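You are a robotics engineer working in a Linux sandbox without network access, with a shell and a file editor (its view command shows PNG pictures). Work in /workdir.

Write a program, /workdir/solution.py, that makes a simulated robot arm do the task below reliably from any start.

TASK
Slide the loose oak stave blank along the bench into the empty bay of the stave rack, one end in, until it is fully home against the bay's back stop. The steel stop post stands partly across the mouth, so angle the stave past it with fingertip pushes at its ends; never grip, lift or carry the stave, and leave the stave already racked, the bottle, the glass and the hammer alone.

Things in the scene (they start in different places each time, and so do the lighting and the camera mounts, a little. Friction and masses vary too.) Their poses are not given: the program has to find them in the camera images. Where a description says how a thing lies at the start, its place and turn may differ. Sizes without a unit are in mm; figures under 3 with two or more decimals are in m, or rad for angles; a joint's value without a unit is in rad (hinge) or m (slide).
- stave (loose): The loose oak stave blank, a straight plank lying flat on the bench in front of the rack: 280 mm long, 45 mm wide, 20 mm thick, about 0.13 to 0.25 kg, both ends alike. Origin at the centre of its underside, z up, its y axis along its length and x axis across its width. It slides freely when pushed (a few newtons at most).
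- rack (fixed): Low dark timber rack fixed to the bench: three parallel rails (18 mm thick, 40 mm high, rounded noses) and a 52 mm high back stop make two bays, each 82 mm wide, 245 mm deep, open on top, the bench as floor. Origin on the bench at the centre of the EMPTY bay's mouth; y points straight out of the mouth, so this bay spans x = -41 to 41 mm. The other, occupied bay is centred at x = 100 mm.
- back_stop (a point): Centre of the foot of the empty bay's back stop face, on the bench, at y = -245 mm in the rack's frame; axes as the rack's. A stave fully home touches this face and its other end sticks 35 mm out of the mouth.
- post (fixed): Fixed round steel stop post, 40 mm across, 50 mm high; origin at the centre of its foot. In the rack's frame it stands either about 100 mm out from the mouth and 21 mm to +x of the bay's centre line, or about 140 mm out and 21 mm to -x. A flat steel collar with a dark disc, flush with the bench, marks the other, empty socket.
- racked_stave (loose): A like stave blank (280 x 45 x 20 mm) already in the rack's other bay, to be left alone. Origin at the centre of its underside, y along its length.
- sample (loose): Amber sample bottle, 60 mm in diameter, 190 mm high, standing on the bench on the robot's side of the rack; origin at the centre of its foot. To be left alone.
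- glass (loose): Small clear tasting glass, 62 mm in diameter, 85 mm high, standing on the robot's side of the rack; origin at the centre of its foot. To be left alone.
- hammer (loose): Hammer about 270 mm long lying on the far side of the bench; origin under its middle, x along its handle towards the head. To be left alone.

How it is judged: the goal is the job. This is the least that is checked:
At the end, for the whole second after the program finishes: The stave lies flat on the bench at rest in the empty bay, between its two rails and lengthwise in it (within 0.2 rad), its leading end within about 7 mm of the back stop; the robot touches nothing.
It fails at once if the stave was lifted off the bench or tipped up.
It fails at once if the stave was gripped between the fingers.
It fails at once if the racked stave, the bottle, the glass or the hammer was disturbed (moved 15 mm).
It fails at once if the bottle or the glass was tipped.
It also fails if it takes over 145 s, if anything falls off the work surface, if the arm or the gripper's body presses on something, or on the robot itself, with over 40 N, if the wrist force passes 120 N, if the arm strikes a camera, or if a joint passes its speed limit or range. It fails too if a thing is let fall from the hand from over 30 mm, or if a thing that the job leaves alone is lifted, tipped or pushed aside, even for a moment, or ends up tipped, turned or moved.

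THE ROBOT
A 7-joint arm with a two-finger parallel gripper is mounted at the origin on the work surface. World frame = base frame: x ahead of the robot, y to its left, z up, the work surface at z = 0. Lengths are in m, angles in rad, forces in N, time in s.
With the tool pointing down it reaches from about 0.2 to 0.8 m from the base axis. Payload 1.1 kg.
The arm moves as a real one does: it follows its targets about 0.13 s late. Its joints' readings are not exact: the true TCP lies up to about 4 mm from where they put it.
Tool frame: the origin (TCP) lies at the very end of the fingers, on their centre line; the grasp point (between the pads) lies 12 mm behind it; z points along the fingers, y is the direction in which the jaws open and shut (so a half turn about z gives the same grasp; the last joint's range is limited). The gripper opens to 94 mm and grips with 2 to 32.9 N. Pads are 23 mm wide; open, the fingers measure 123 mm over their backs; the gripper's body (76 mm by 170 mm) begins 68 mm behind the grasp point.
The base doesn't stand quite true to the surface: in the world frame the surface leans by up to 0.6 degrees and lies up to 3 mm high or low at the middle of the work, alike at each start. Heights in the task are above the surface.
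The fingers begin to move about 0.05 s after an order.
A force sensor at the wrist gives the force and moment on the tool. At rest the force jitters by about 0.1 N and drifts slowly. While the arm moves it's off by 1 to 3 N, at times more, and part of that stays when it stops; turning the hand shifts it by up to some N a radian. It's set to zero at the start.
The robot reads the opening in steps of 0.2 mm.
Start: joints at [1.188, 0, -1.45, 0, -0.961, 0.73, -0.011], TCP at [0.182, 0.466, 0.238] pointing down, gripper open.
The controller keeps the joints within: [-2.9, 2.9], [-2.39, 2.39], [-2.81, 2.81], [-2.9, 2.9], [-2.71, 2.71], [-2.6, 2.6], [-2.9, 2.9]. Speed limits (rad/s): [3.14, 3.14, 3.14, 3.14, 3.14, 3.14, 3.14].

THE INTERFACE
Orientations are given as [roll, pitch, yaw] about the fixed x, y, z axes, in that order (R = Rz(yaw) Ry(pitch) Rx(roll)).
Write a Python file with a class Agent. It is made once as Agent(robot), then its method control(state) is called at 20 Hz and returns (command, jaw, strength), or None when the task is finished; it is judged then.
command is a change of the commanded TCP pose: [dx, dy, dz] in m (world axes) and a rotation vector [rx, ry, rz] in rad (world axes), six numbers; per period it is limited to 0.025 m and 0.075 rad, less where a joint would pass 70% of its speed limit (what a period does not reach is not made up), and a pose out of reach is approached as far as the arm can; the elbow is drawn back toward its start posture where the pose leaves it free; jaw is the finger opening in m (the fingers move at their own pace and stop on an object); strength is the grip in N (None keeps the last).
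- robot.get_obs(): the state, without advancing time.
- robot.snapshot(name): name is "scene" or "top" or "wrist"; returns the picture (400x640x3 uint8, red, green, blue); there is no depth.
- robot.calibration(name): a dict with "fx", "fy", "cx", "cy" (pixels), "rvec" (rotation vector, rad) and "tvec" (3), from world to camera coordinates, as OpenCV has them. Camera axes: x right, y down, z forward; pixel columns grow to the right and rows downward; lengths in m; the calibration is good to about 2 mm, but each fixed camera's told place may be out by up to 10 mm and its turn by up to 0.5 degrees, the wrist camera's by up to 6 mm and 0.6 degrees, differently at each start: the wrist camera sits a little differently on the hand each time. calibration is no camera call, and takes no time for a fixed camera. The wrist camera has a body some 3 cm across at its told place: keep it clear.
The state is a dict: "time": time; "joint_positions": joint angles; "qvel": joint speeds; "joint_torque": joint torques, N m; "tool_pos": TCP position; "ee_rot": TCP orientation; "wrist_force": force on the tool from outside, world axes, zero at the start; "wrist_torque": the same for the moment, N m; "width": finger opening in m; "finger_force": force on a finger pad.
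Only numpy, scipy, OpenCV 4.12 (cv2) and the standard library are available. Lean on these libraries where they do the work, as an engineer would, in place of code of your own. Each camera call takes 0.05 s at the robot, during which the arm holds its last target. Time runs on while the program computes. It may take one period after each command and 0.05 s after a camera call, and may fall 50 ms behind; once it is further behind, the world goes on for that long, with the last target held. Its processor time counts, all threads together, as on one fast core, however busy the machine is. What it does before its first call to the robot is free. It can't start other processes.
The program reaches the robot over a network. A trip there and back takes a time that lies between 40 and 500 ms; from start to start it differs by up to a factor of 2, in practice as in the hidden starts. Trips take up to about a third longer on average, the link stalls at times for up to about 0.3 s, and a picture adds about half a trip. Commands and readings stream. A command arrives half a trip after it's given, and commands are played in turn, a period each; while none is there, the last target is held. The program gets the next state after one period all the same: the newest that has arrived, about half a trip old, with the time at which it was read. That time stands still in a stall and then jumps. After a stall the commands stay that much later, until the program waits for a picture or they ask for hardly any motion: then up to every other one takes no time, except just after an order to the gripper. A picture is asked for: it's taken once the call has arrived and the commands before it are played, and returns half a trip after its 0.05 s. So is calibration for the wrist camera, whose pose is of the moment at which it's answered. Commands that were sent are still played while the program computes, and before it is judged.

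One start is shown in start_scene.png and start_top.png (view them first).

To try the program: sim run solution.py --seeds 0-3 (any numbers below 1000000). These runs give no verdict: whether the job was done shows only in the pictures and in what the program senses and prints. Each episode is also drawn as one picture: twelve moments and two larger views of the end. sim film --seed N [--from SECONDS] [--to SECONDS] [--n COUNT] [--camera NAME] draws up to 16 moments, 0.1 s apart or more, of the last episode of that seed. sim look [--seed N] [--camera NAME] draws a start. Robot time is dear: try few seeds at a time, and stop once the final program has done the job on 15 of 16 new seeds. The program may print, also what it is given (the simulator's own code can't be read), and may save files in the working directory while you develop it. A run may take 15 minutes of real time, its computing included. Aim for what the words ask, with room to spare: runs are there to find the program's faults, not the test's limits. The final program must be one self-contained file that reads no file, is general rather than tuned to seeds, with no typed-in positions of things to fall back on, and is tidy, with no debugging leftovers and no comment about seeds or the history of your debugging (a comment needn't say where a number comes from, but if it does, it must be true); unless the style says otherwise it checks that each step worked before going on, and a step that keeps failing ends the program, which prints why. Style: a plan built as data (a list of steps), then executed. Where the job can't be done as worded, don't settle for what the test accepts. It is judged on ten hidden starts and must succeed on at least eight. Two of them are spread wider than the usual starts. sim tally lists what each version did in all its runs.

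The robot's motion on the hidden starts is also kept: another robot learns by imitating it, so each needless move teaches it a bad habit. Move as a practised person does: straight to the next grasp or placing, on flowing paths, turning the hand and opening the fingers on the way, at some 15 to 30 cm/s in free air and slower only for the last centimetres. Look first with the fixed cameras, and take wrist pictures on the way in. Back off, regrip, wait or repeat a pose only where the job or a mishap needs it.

View /workdir/start_scene.png

View /workdir/start_top.png

```bash
cd /workdir; ls -la; sim --help; sim run --help; sim look --help; sim film --help; nproc; python3 -c "import numpy, scipy, cv2; print(numpy.__version__, scipy.__version__, cv2.__version__)"; pip list 2>/dev/null
```

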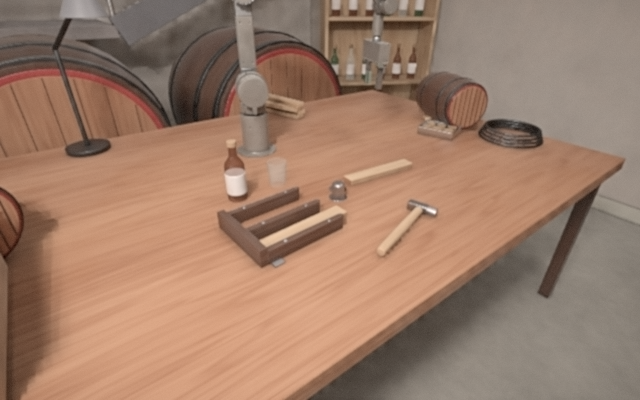

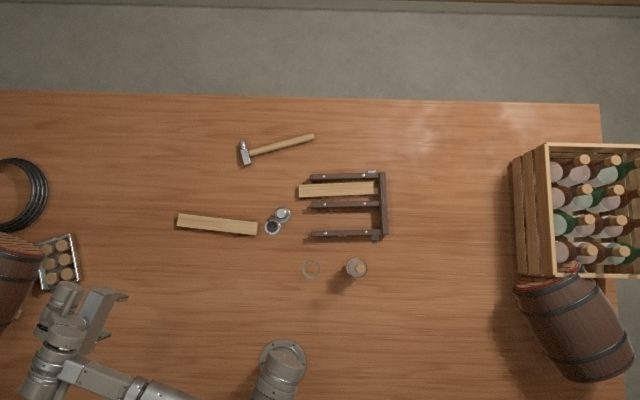

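```text
total 632
drwxr-xr-x  3 agent agent   4096 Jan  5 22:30 .
drwxr-xr-x 23 root  root    4096 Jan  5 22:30 ..
drwxr-xr-x  2 agent agent   4096 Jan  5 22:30 pics
-rw-r--r--  1 agent agent 312145 Jan  1  1970 start_scene.png
-rw-r--r--  1 agent agent 317656 Jan  1  1970 start_top.png
usage: sim [-h] {run,look,film,tally} ...

positional arguments:
  {run,look,film,tally}

options:
  -h, --help            show this help message and exit
usage: sim run [-h] [--seeds SEEDS] [--film] program

positional arguments:
  program

options:
  -h, --help     show this help message and exit
  --seeds SEEDS
  --film
usage: sim look [-h] [--seed SEED] [--camera CAMERA]

options:
  -h, --help       show this help message and exit
  --seed SEED
  --camera CAMERA
usage: sim film [-h] [--seed SEED] [--from START] [--to STOP] [--n N]
                [--camera CAMERA]

options:
  -h, --help       show this help message and exit
  --seed SEED
  --from START
  --to STOP
  --n N
  --camera CAMERA
4
2.3.5 1.16.1 4.12.0
```

```bash
cd /workdir; for s in 0 1 2 3 4 5; do sim look --seed $s --camera top; done; sim look --seed 0 --camera wrist; sim look --seed 1; ls -la pics; sim tally
```

```text
picture: /workdir/pics/look_1.png
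picture: /workdir/pics/look_2.png
picture: /workdir/pics/look_3.png
picture: /workdir/pics/look_4.png
picture: /workdir/pics/look_5.png
picture: /workdir/pics/look_6.png
picture: /workdir/pics/look_7.png
picture: /workdir/pics/look_8.png
total 2508
drwxr-xr-x 2 agent agent   4096 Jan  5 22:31 .
drwxr-xr-x 3 agent agent   4096 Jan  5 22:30 ..
-rw-r--r-- 1 agent agent 322424 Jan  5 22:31 look_1.png
-rw-r--r-- 1 agent agent 319755 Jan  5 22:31 look_2.png
-rw-r--r-- 1 agent agent 320685 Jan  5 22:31 look_3.png
-rw-r--r-- 1 agent agent 318513 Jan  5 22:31 look_4.png
-rw-r--r-- 1 agent agent 322841 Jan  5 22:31 look_5.png
-rw-r--r-- 1 agent agent 323986 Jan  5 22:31 look_6.png
-rw-r--r-- 1 agent agent 284527 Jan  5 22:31 look_7.png
-rw-r--r-- 1 agent agent 327936 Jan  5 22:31 look_8.png
no runs yet
```

```bash
cd /workdir; python3 -c "
import cv2,numpy as np
im=[cv2.imread(f'pics/look_{i}.png') for i in range(1,9)]
print([i.shape for i in im])
cv2.imwrite('m.png',np.vstack([np.hstack(im[i:i+2]) for i in range(0,8,2)]))"
```

View /workdir/m.png

```text
[(400, 640, 3), (400, 640, 3), (400, 640, 3), (400, 640, 3), (400, 640, 3), (400, 640, 3), (400, 640, 3), (400, 640, 3)]
```

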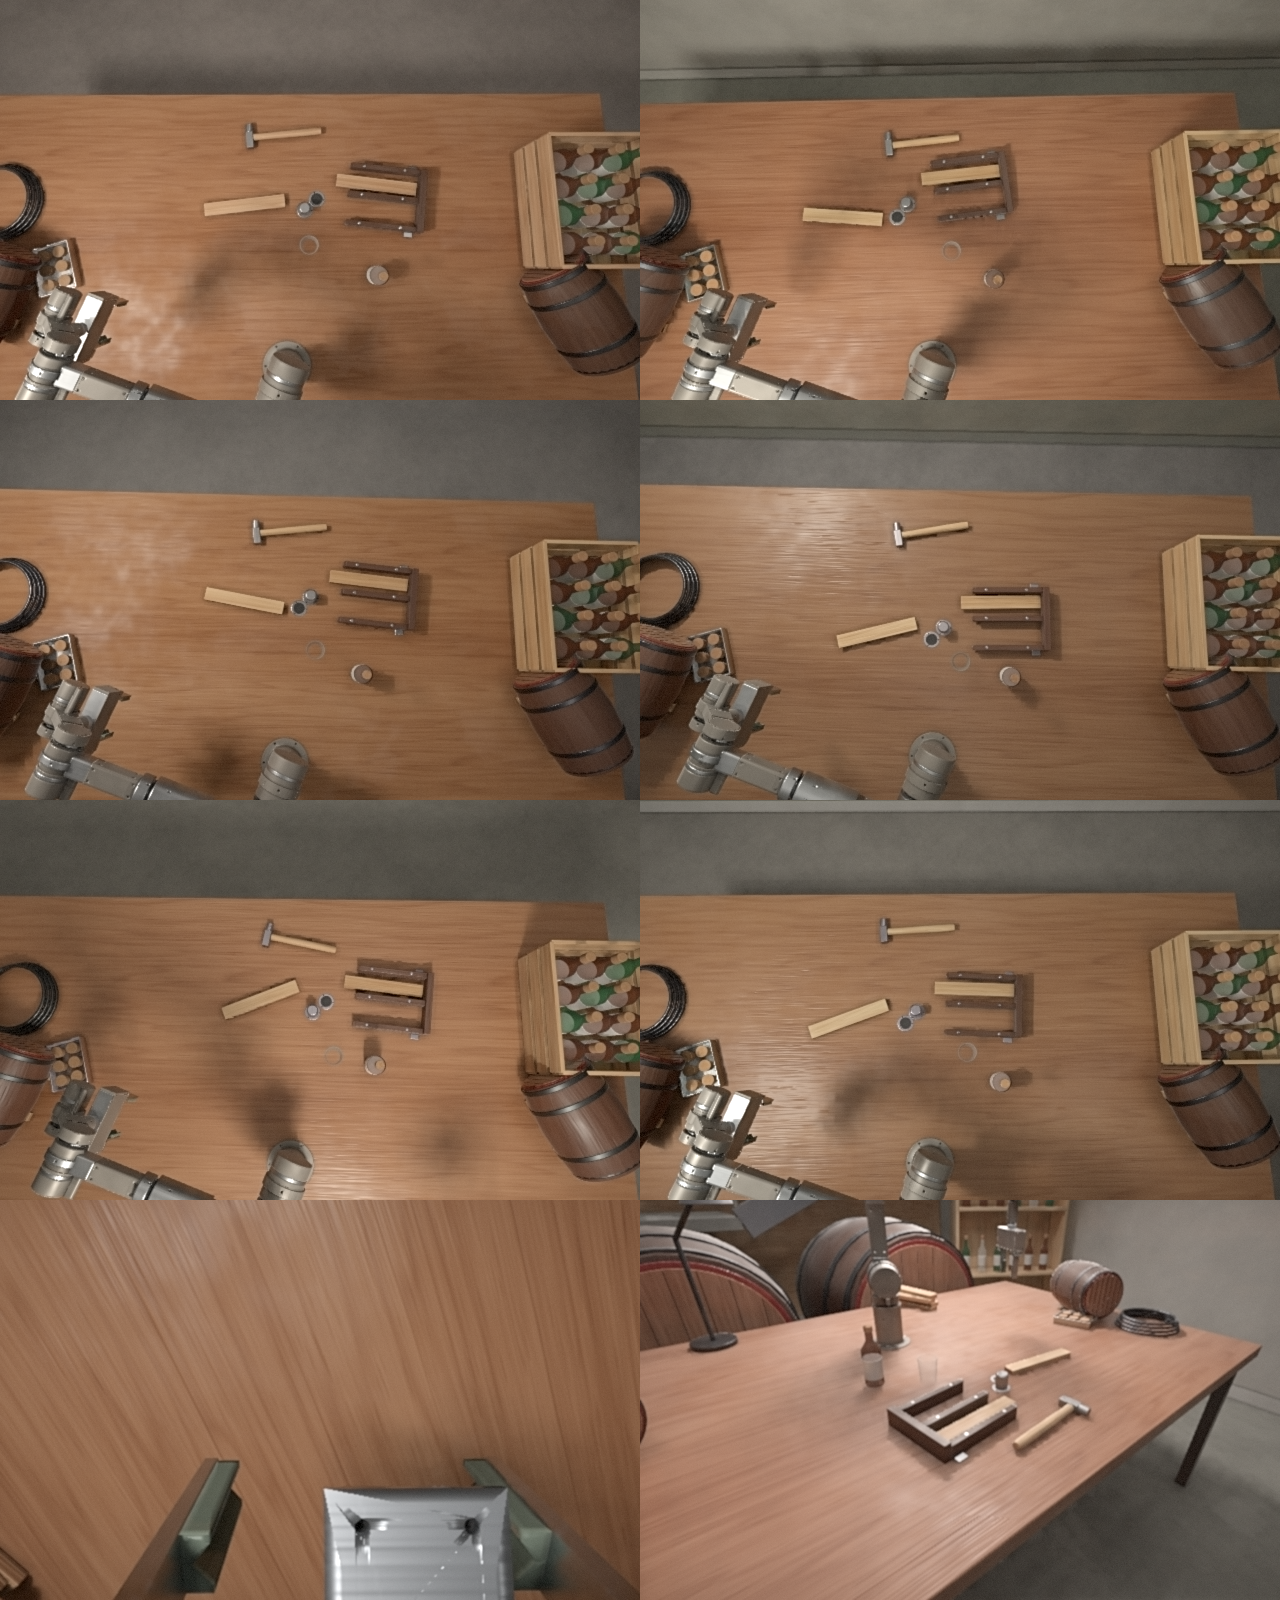

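```bash
cd /workdir; mkdir -p dev data; cat > dev/probe0.py <<'E'
import numpy as np, pickle, os, time
class Agent:
    def __init__(s, robot):
        s.r=robot; s.g=s.run(); s.st=None
    def control(s, st):
        s.st=st
        return next(s.g,None)
    def run(s):
        d={}
        print(s.st)
        for n in ('top','scene','wrist'):
            t=s.r.get_obs()['time']
            im=s.r.snapshot(n); t1=s.r.get_obs()['time']
            d[n]=(im,s.r.calibration(n)); print(n,d[n][1],t,t1,s.r.get_obs()['time'])
        d['st']=s.st
        for i in range(30):
            yield np.zeros(6),0.0,20
            if i%3==0: print(round(s.st['time'],3),s.st['width'],s.st['finger_force'])
        d['closed']=s.r.snapshot('wrist')
        pickle.dump(d,open('data/p0_%d.pkl'%int(abs(d['top'][1]['tvec'][0])*1e6),'wb'))
E
sim run dev/probe0.py --seeds 0-1; ls data
```

```text
seed 0: ran (5.31 s)
  peaks (forces smoothed over 0.04 s; joint_speed as a share of its limit): {'wrist_N': 0.02, 'joint_speed': 0.0}
  printed:
    {'time': 0.0, 'joint_positions': array([ 1.18748428e+00,  9.71181311e-04, -1.45149499e+00,  9.81357386e-05,
           -9.61322846e-01,  7.29550214e-01, -1.04639725e-02]), 'qvel': array([-1.45402582e-03, -7.22968080e-04, -1.63353083e-03, -8.22863885e-05,
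            6.53597131e-04,  2.32672324e-03,  6.95472316e-05]), 'joint_torque': array([-8.62457851e-02, -1.57466208e+01,  1.57952541e+01, -4.40202265e-01,
            1.33903421e+00, -2.95224487e-04,  1.39364747e-02]), 'tool_pos': array([0.18191245, 0.46527505, 0.23769216]), 'ee_rot': array([ 3.14147693e+00, -1.74546629e-03, -1.94363263e+00]), 'wrist_force': array([0., 0., 0.]), 'wrist_torque': array([-0.00157727, -0.00102024, -0.00237247]), 'finger_force': 0.0, 'width': 0.093972}
    top {'fx': 403.72297803044745, 'fy': 403.72297803044745, 'cx': 314.4140789017072, 'cy': 197.41836947380438, 'rvec': array([ 2.12645561, -2.1486599 ,  0.16821505]), 'tvec': array([-0.08705915,  0.56164278,  1.33932157])} 0.0 0.35 0.35
    scene {'fx': 352.98372856107056, 'fy': 352.98372856107056, 'cx': 322.767446163848, 'cy': 195.015168384371, 'rvec': array([ 1.95310475,  0.9561001 , -0.524771  ]), 'tvec': array([-0.27547816, -0.22244949,  1.42531945])} 0.35 0.9083 0.9083
    wrist {'fx': 396.02653175228505, 'fy': 396.02653175228505, 'cx': 319.0936979976456, 'cy': 196.30091187585847, 'rvec': array([-2.79119319,  0.52811822,  0.0811083 ]), 'tvec': array([0.01264793, 0.43833832, 0.54558464])} 0.9083 1.4167 1.725
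    1.817 0.093972 0.0
    1.925 0.093972 0.0
    2.1 0.093972 0.0
    2.267 0.07183200000000001 0.0
    2.375 0.050184000000000006 0.0
    2.558 0.012792000000000001 0.0
    2.717 0.000492 0.0
    2.825 0.000492 0.0
    2.975 0.000492 0.0
    3.15 0.000492 0.0
seed 1: ran (5.03 s)
  peaks (forces smoothed over 0.04 s; joint_speed as a share of its limit): {'wrist_N': 0.02, 'joint_speed': 0.0}
  printed:
    {'time': 0.0, 'joint_positions': array([ 1.18750746e+00,  9.92429775e-04, -1.45152733e+00,  7.50570223e-05,
           -9.61316297e-01,  7.29611541e-01, -1.05098005e-02]), 'qvel': array([-0.00122412, -0.00013909,  0.00136603,  0.00127782,  0.00085095,
            0.00113334,  0.00051997]), 'joint_torque': array([-8.42134156e-02, -1.57314981e+01,  1.58025242e+01, -4.22200312e-01,
            1.35250537e+00,  5.51297449e-03,  1.36996929e-02]), 'tool_pos': array([0.18190003, 0.46525074, 0.2376661 ]), 'ee_rot': array([ 3.14149863e+00, -1.85405637e-03, -1.94356638e+00]), 'wrist_force': array([0., 0., 0.]), 'wrist_torque': array([ 0.00234117, -0.0053565 ,  0.00158477]), 'finger_force': 0.0, 'width': 0.093972}
    top {'fx': 403.72297803044745, 'fy': 403.72297803044745, 'cx': 314.4140789017072, 'cy': 197.41836947380438, 'rvec': array([ 2.10805307, -2.15223307,  0.16739224]), 'tvec': array([-0.06020252,  0.55279139,  1.35714697])} 0.0 0.325 0.325
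    scene {'fx': 352.98372856107056, 'fy': 352.98372856107056, 'cx': 322.767446163848, 'cy': 195.015168384371, 'rvec': array([ 1.92561063,  0.92319649, -0.52072947]), 'tvec': array([-0.29209881, -0.21411169,  1.41944102])} 0.325 0.85 0.85
    wrist {'fx': 396.02653175228505, 'fy': 396.02653175228505, 'cx': 319.0936979976456, 'cy': 196.30091187585847, 'rvec': array([-2.79119342,  0.52811808,  0.08110861]), 'tvec': array([0.01265649, 0.43833855, 0.54558761])} 0.85 1.2667 1.6
    1.65 0.093972 0.0
    1.783 0.093972 0.0
    1.917 0.093972 0.0
    2.1 0.06519 0.0
    2.233 0.038130000000000004 0.0
    2.4 0.005412 0.0
    2.558 0.000492 0.0
    2.642 0.000492 0.0
    2.85 0.000492 0.0
    2.992 0.000492 0.0
seed 0 drawn, picture: /workdir/pics/film_2_0.png
seed 1 drawn, picture: /workdir/pics/film_2_1.png
2 run
p0_60202.pkl
p0_87059.pkl
```

```bash
cd /workdir; python3 -c "
import cv2,numpy as np,pickle
from scipy.spatial.transform import Rotation as R
np.set_printoptions(precision=4,suppress=True)
ims=[]
for f in ['87059','60202']:
  d=pickle.load(open(f'data/p0_{f}.pkl','rb'))
  for n in ('top','scene','wrist'):
    c=d[n][1];Rc=R.from_rotvec(c['rvec']).as_matrix();p=-Rc.T@c['tvec'];print(n,p)
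  Rt=R.from_euler('xyz',d['st']['ee_rot']).as_matrix()
  print(Rt.T@(p-d['st']['tool_pos']));print(Rt.T@Rc.T)
  q=Rc@d['st']['tool_pos']+c['tvec'];print(q[:2]/q[2]*c['fx']+[c['cx'],c['cy']])
  ims.append(np.hstack([d['wrist'][0],d['closed']]))
cv2.imwrite('m.png',np.vstack(ims)[...,::-1])
cv2.imwrite('m2.png',cv2.resize(d['top'][0][120:300,140:400,::-1],None,fx=5,fy=5,interpolation=cv2.INTER_CUBIC))
"
```

View /workdir/m.png

View /workdir/m2.png

View /workdir/pics/film_2_0.png

```text
top [ 0.3414 -0.0946  1.4111]
scene [ 1.2141 -0.6017  0.5664]
wrist [0.2008 0.5464 0.3887]
[-0.0821  0.012  -0.1512]
[[ 0.0012  0.9543  0.2987]
 [-1.      0.0011  0.0002]
 [-0.0002 -0.2987  0.9543]]
[347.2912 274.244 ]
top [ 0.319  -0.0826  1.4291]
scene [ 1.2185 -0.6218  0.5241]
wrist [0.2008 0.5464 0.3887]
[-0.0822  0.0119 -0.1512]
[[ 0.0012  0.9544  0.2986]
 [-1.      0.0012  0.0002]
 [-0.0001 -0.2986  0.9544]]
[347.299  274.2701]
```

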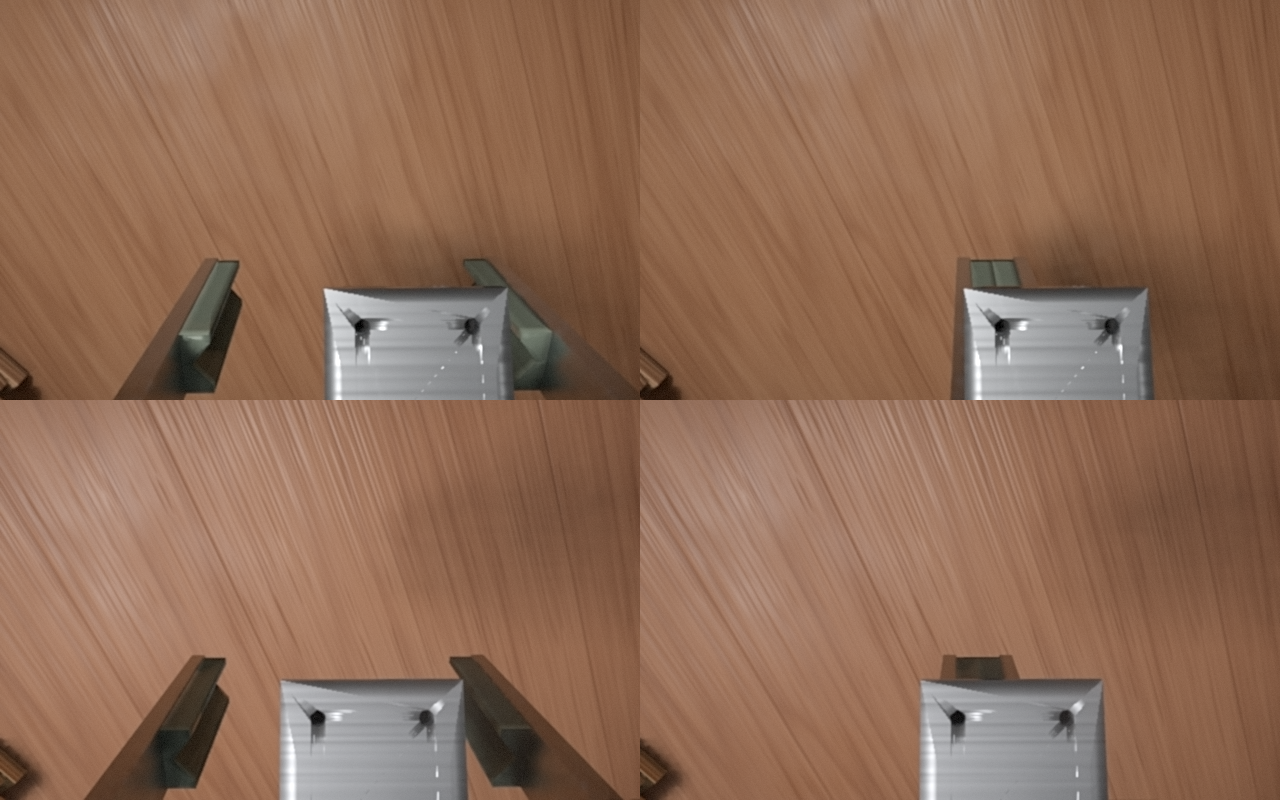

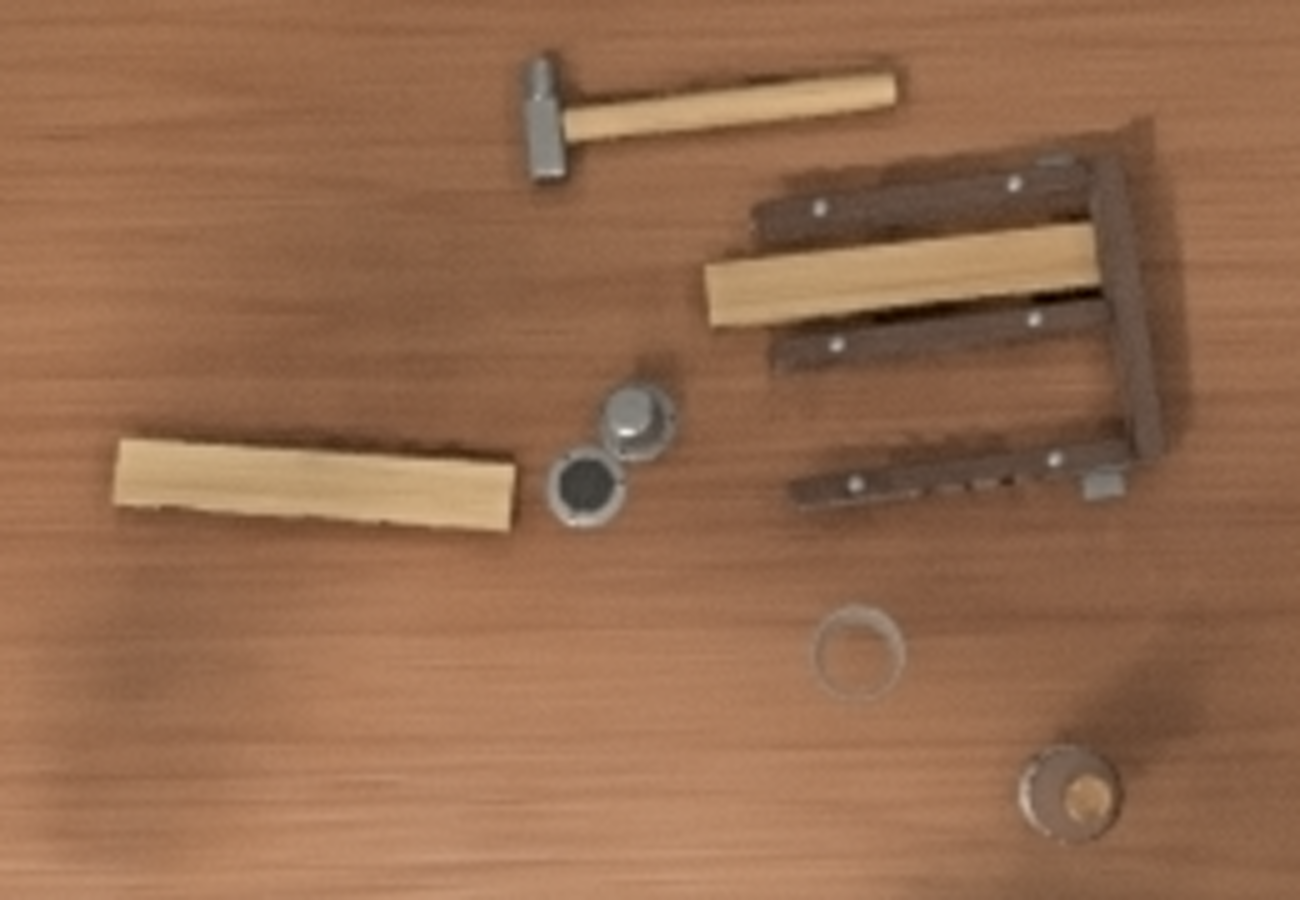

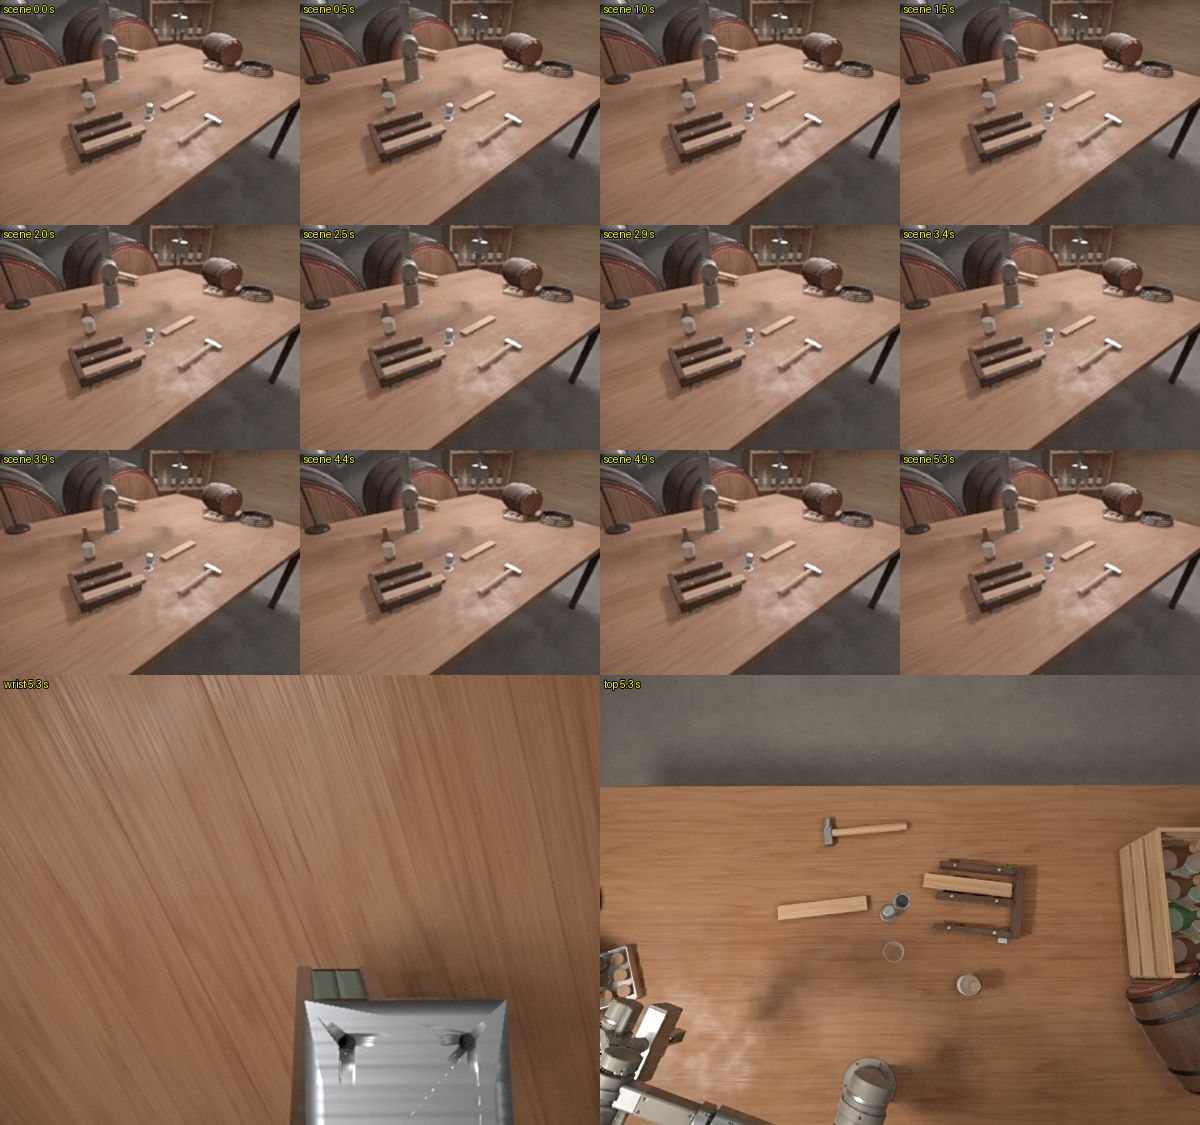

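```bash
cd /workdir; mkdir -p looks; for s in $(seq 0 47); do p=$(sim look --seed $s --camera top | awk '{print $2}'); mv $p looks/top_$s.png; done; python3 -c "
import cv2,numpy as np
im=[cv2.imread(f'looks/top_{i}.png')[110:310,140:460] for i in range(48)]
for i,a in enumerate(im): cv2.putText(a,str(i),(3,15),0,.5,(255,255,255))
cv2.imwrite('m.png',np.vstack([np.hstack(im[i:i+6]) for i in range(0,48,6)]))"
```

View /workdir/m.png

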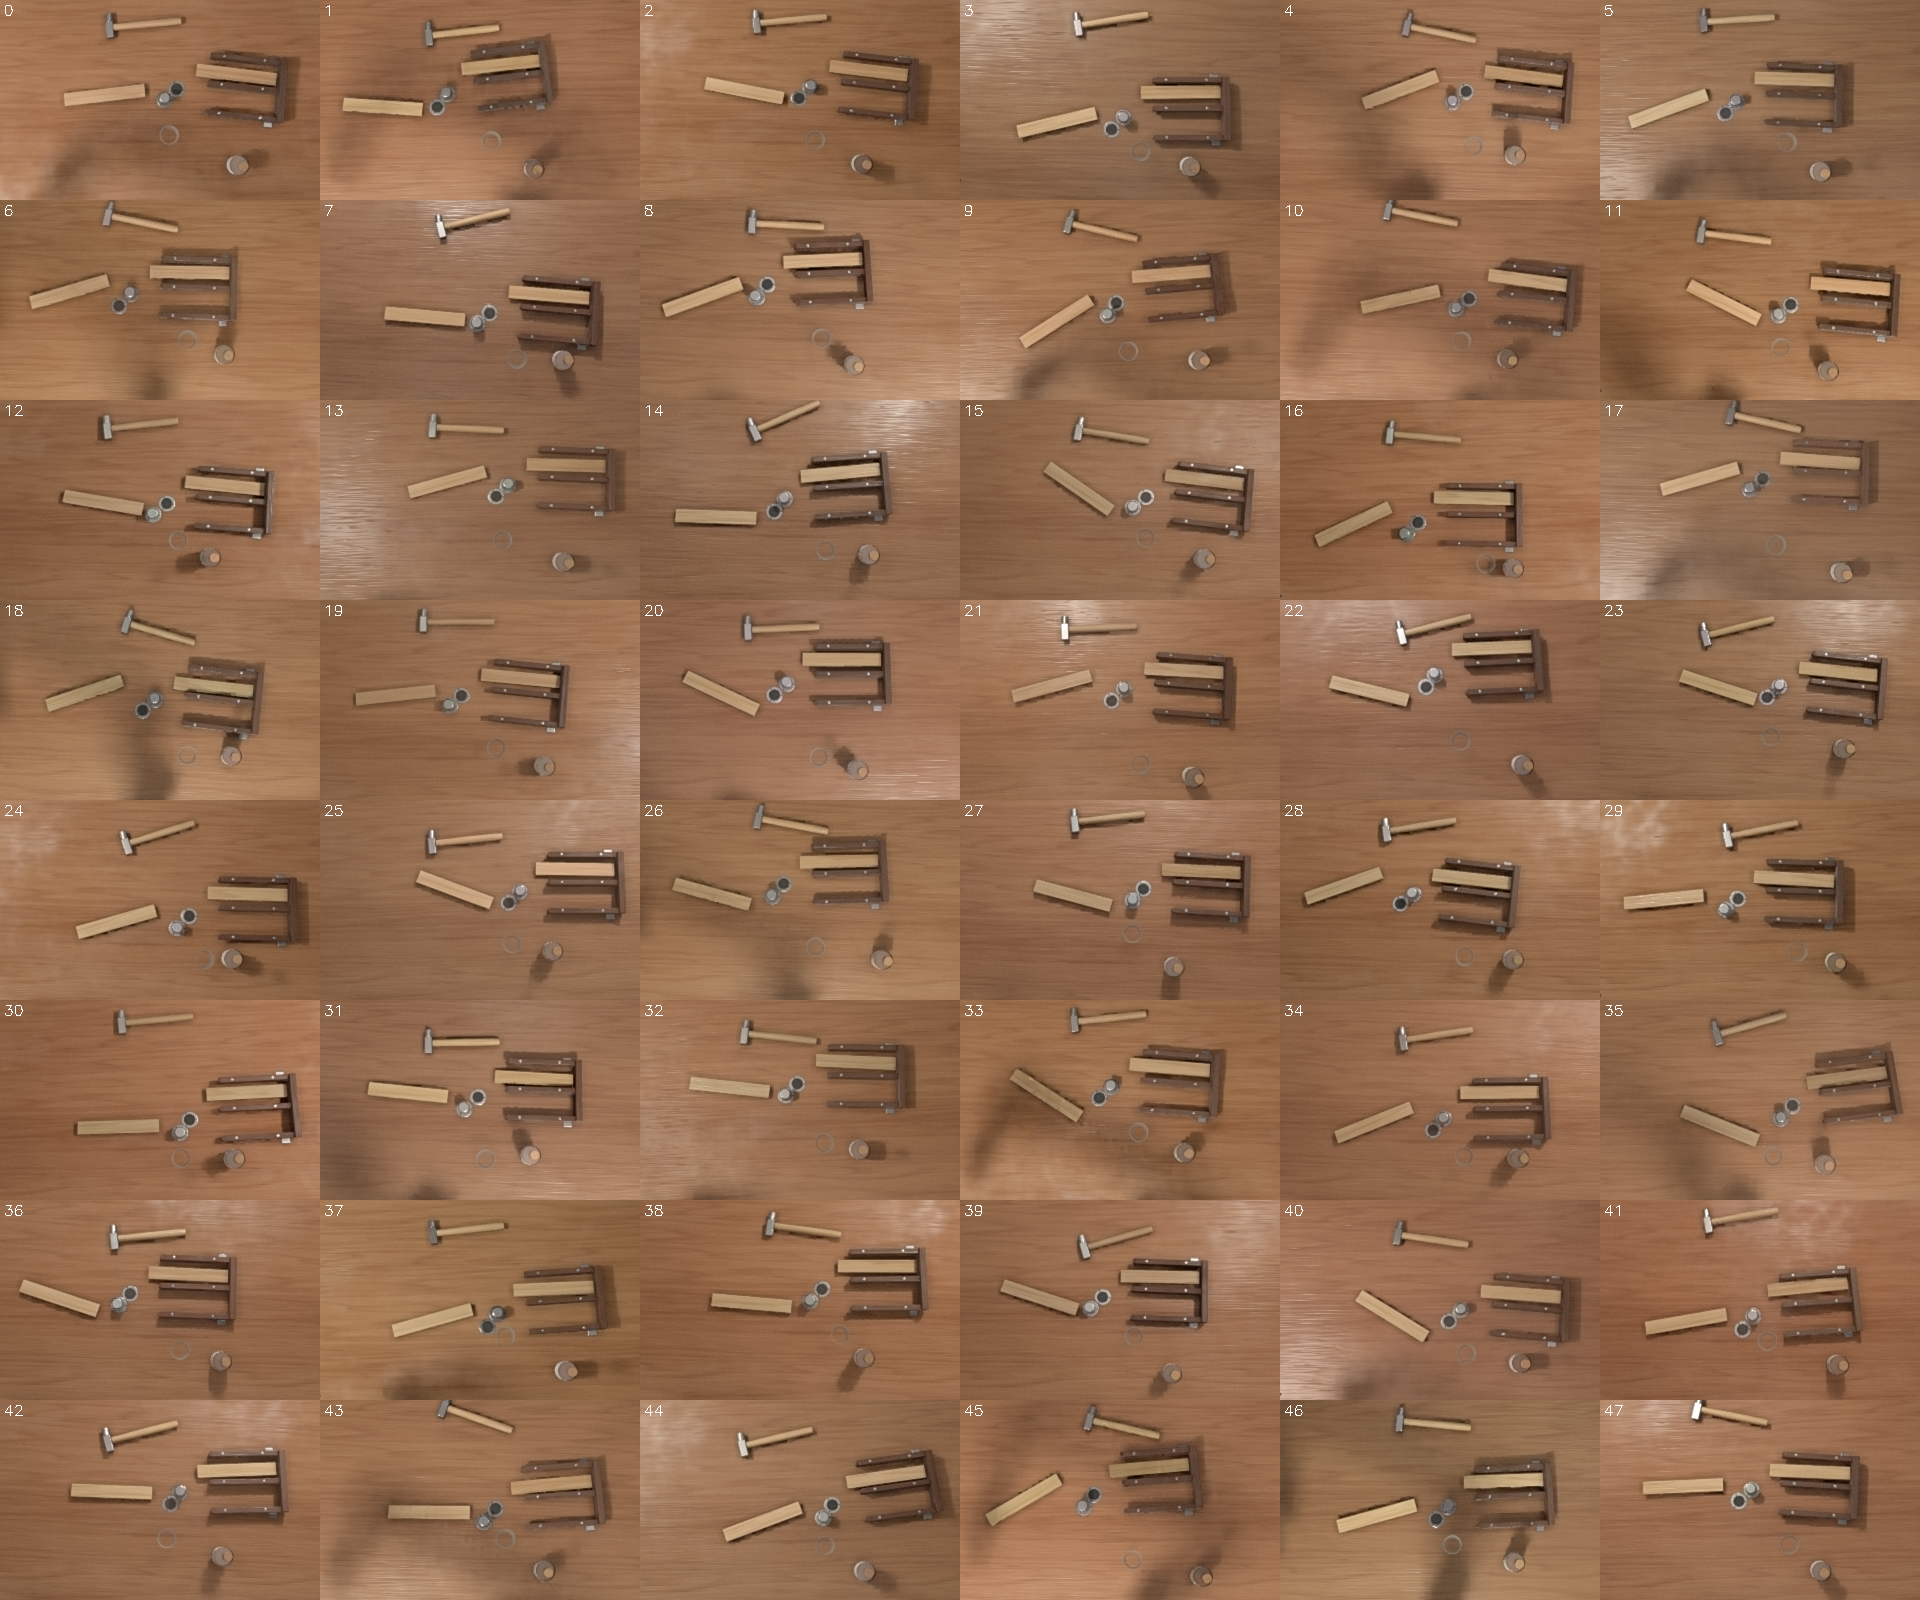

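```bash
cd /workdir; for s in 37 41 3 46; do p=$(sim look --seed $s --camera scene | awk '{print $2}'); mv $p looks/scene_$s.png; done; python3 -c "
import cv2,numpy as np
z=lambda a:cv2.resize(a,None,fx=5,fy=5,interpolation=cv2.INTER_CUBIC)
S=[37,41,3,46]
cv2.imwrite('m.png',np.vstack([np.hstack([z(cv2.imread(f'looks/top_{i}.png')[190:280,270:360]) for i in S]),np.hstack([z(cv2.imread(f'looks/scene_{i}.png')[140:230,260:350]) for i in S])]))
out=[]
for i in range(24):
  a=cv2.imread(f'looks/top_{i}.png')[110:310,140:460].astype(np.float32)
  b,g,r=a[...,0],a[...,1],a[...,2]
  h=np.median((g-b)/np.maximum(r-b,5))
  out.append(np.clip(100+1200*((g-b)-h*(r-b))/(g+20),0,255))
cv2.imwrite('m2.png',np.vstack([np.hstack(out[i:i+6]) for i in range(0,24,6)]))
"
```

View /workdir/m.png

View /workdir/m2.png

```text
[ WARN:0@0.275] global loadsave.cpp:1063 imwrite_ Unsupported depth image for selected encoder is fallbacked to CV_8U.
```

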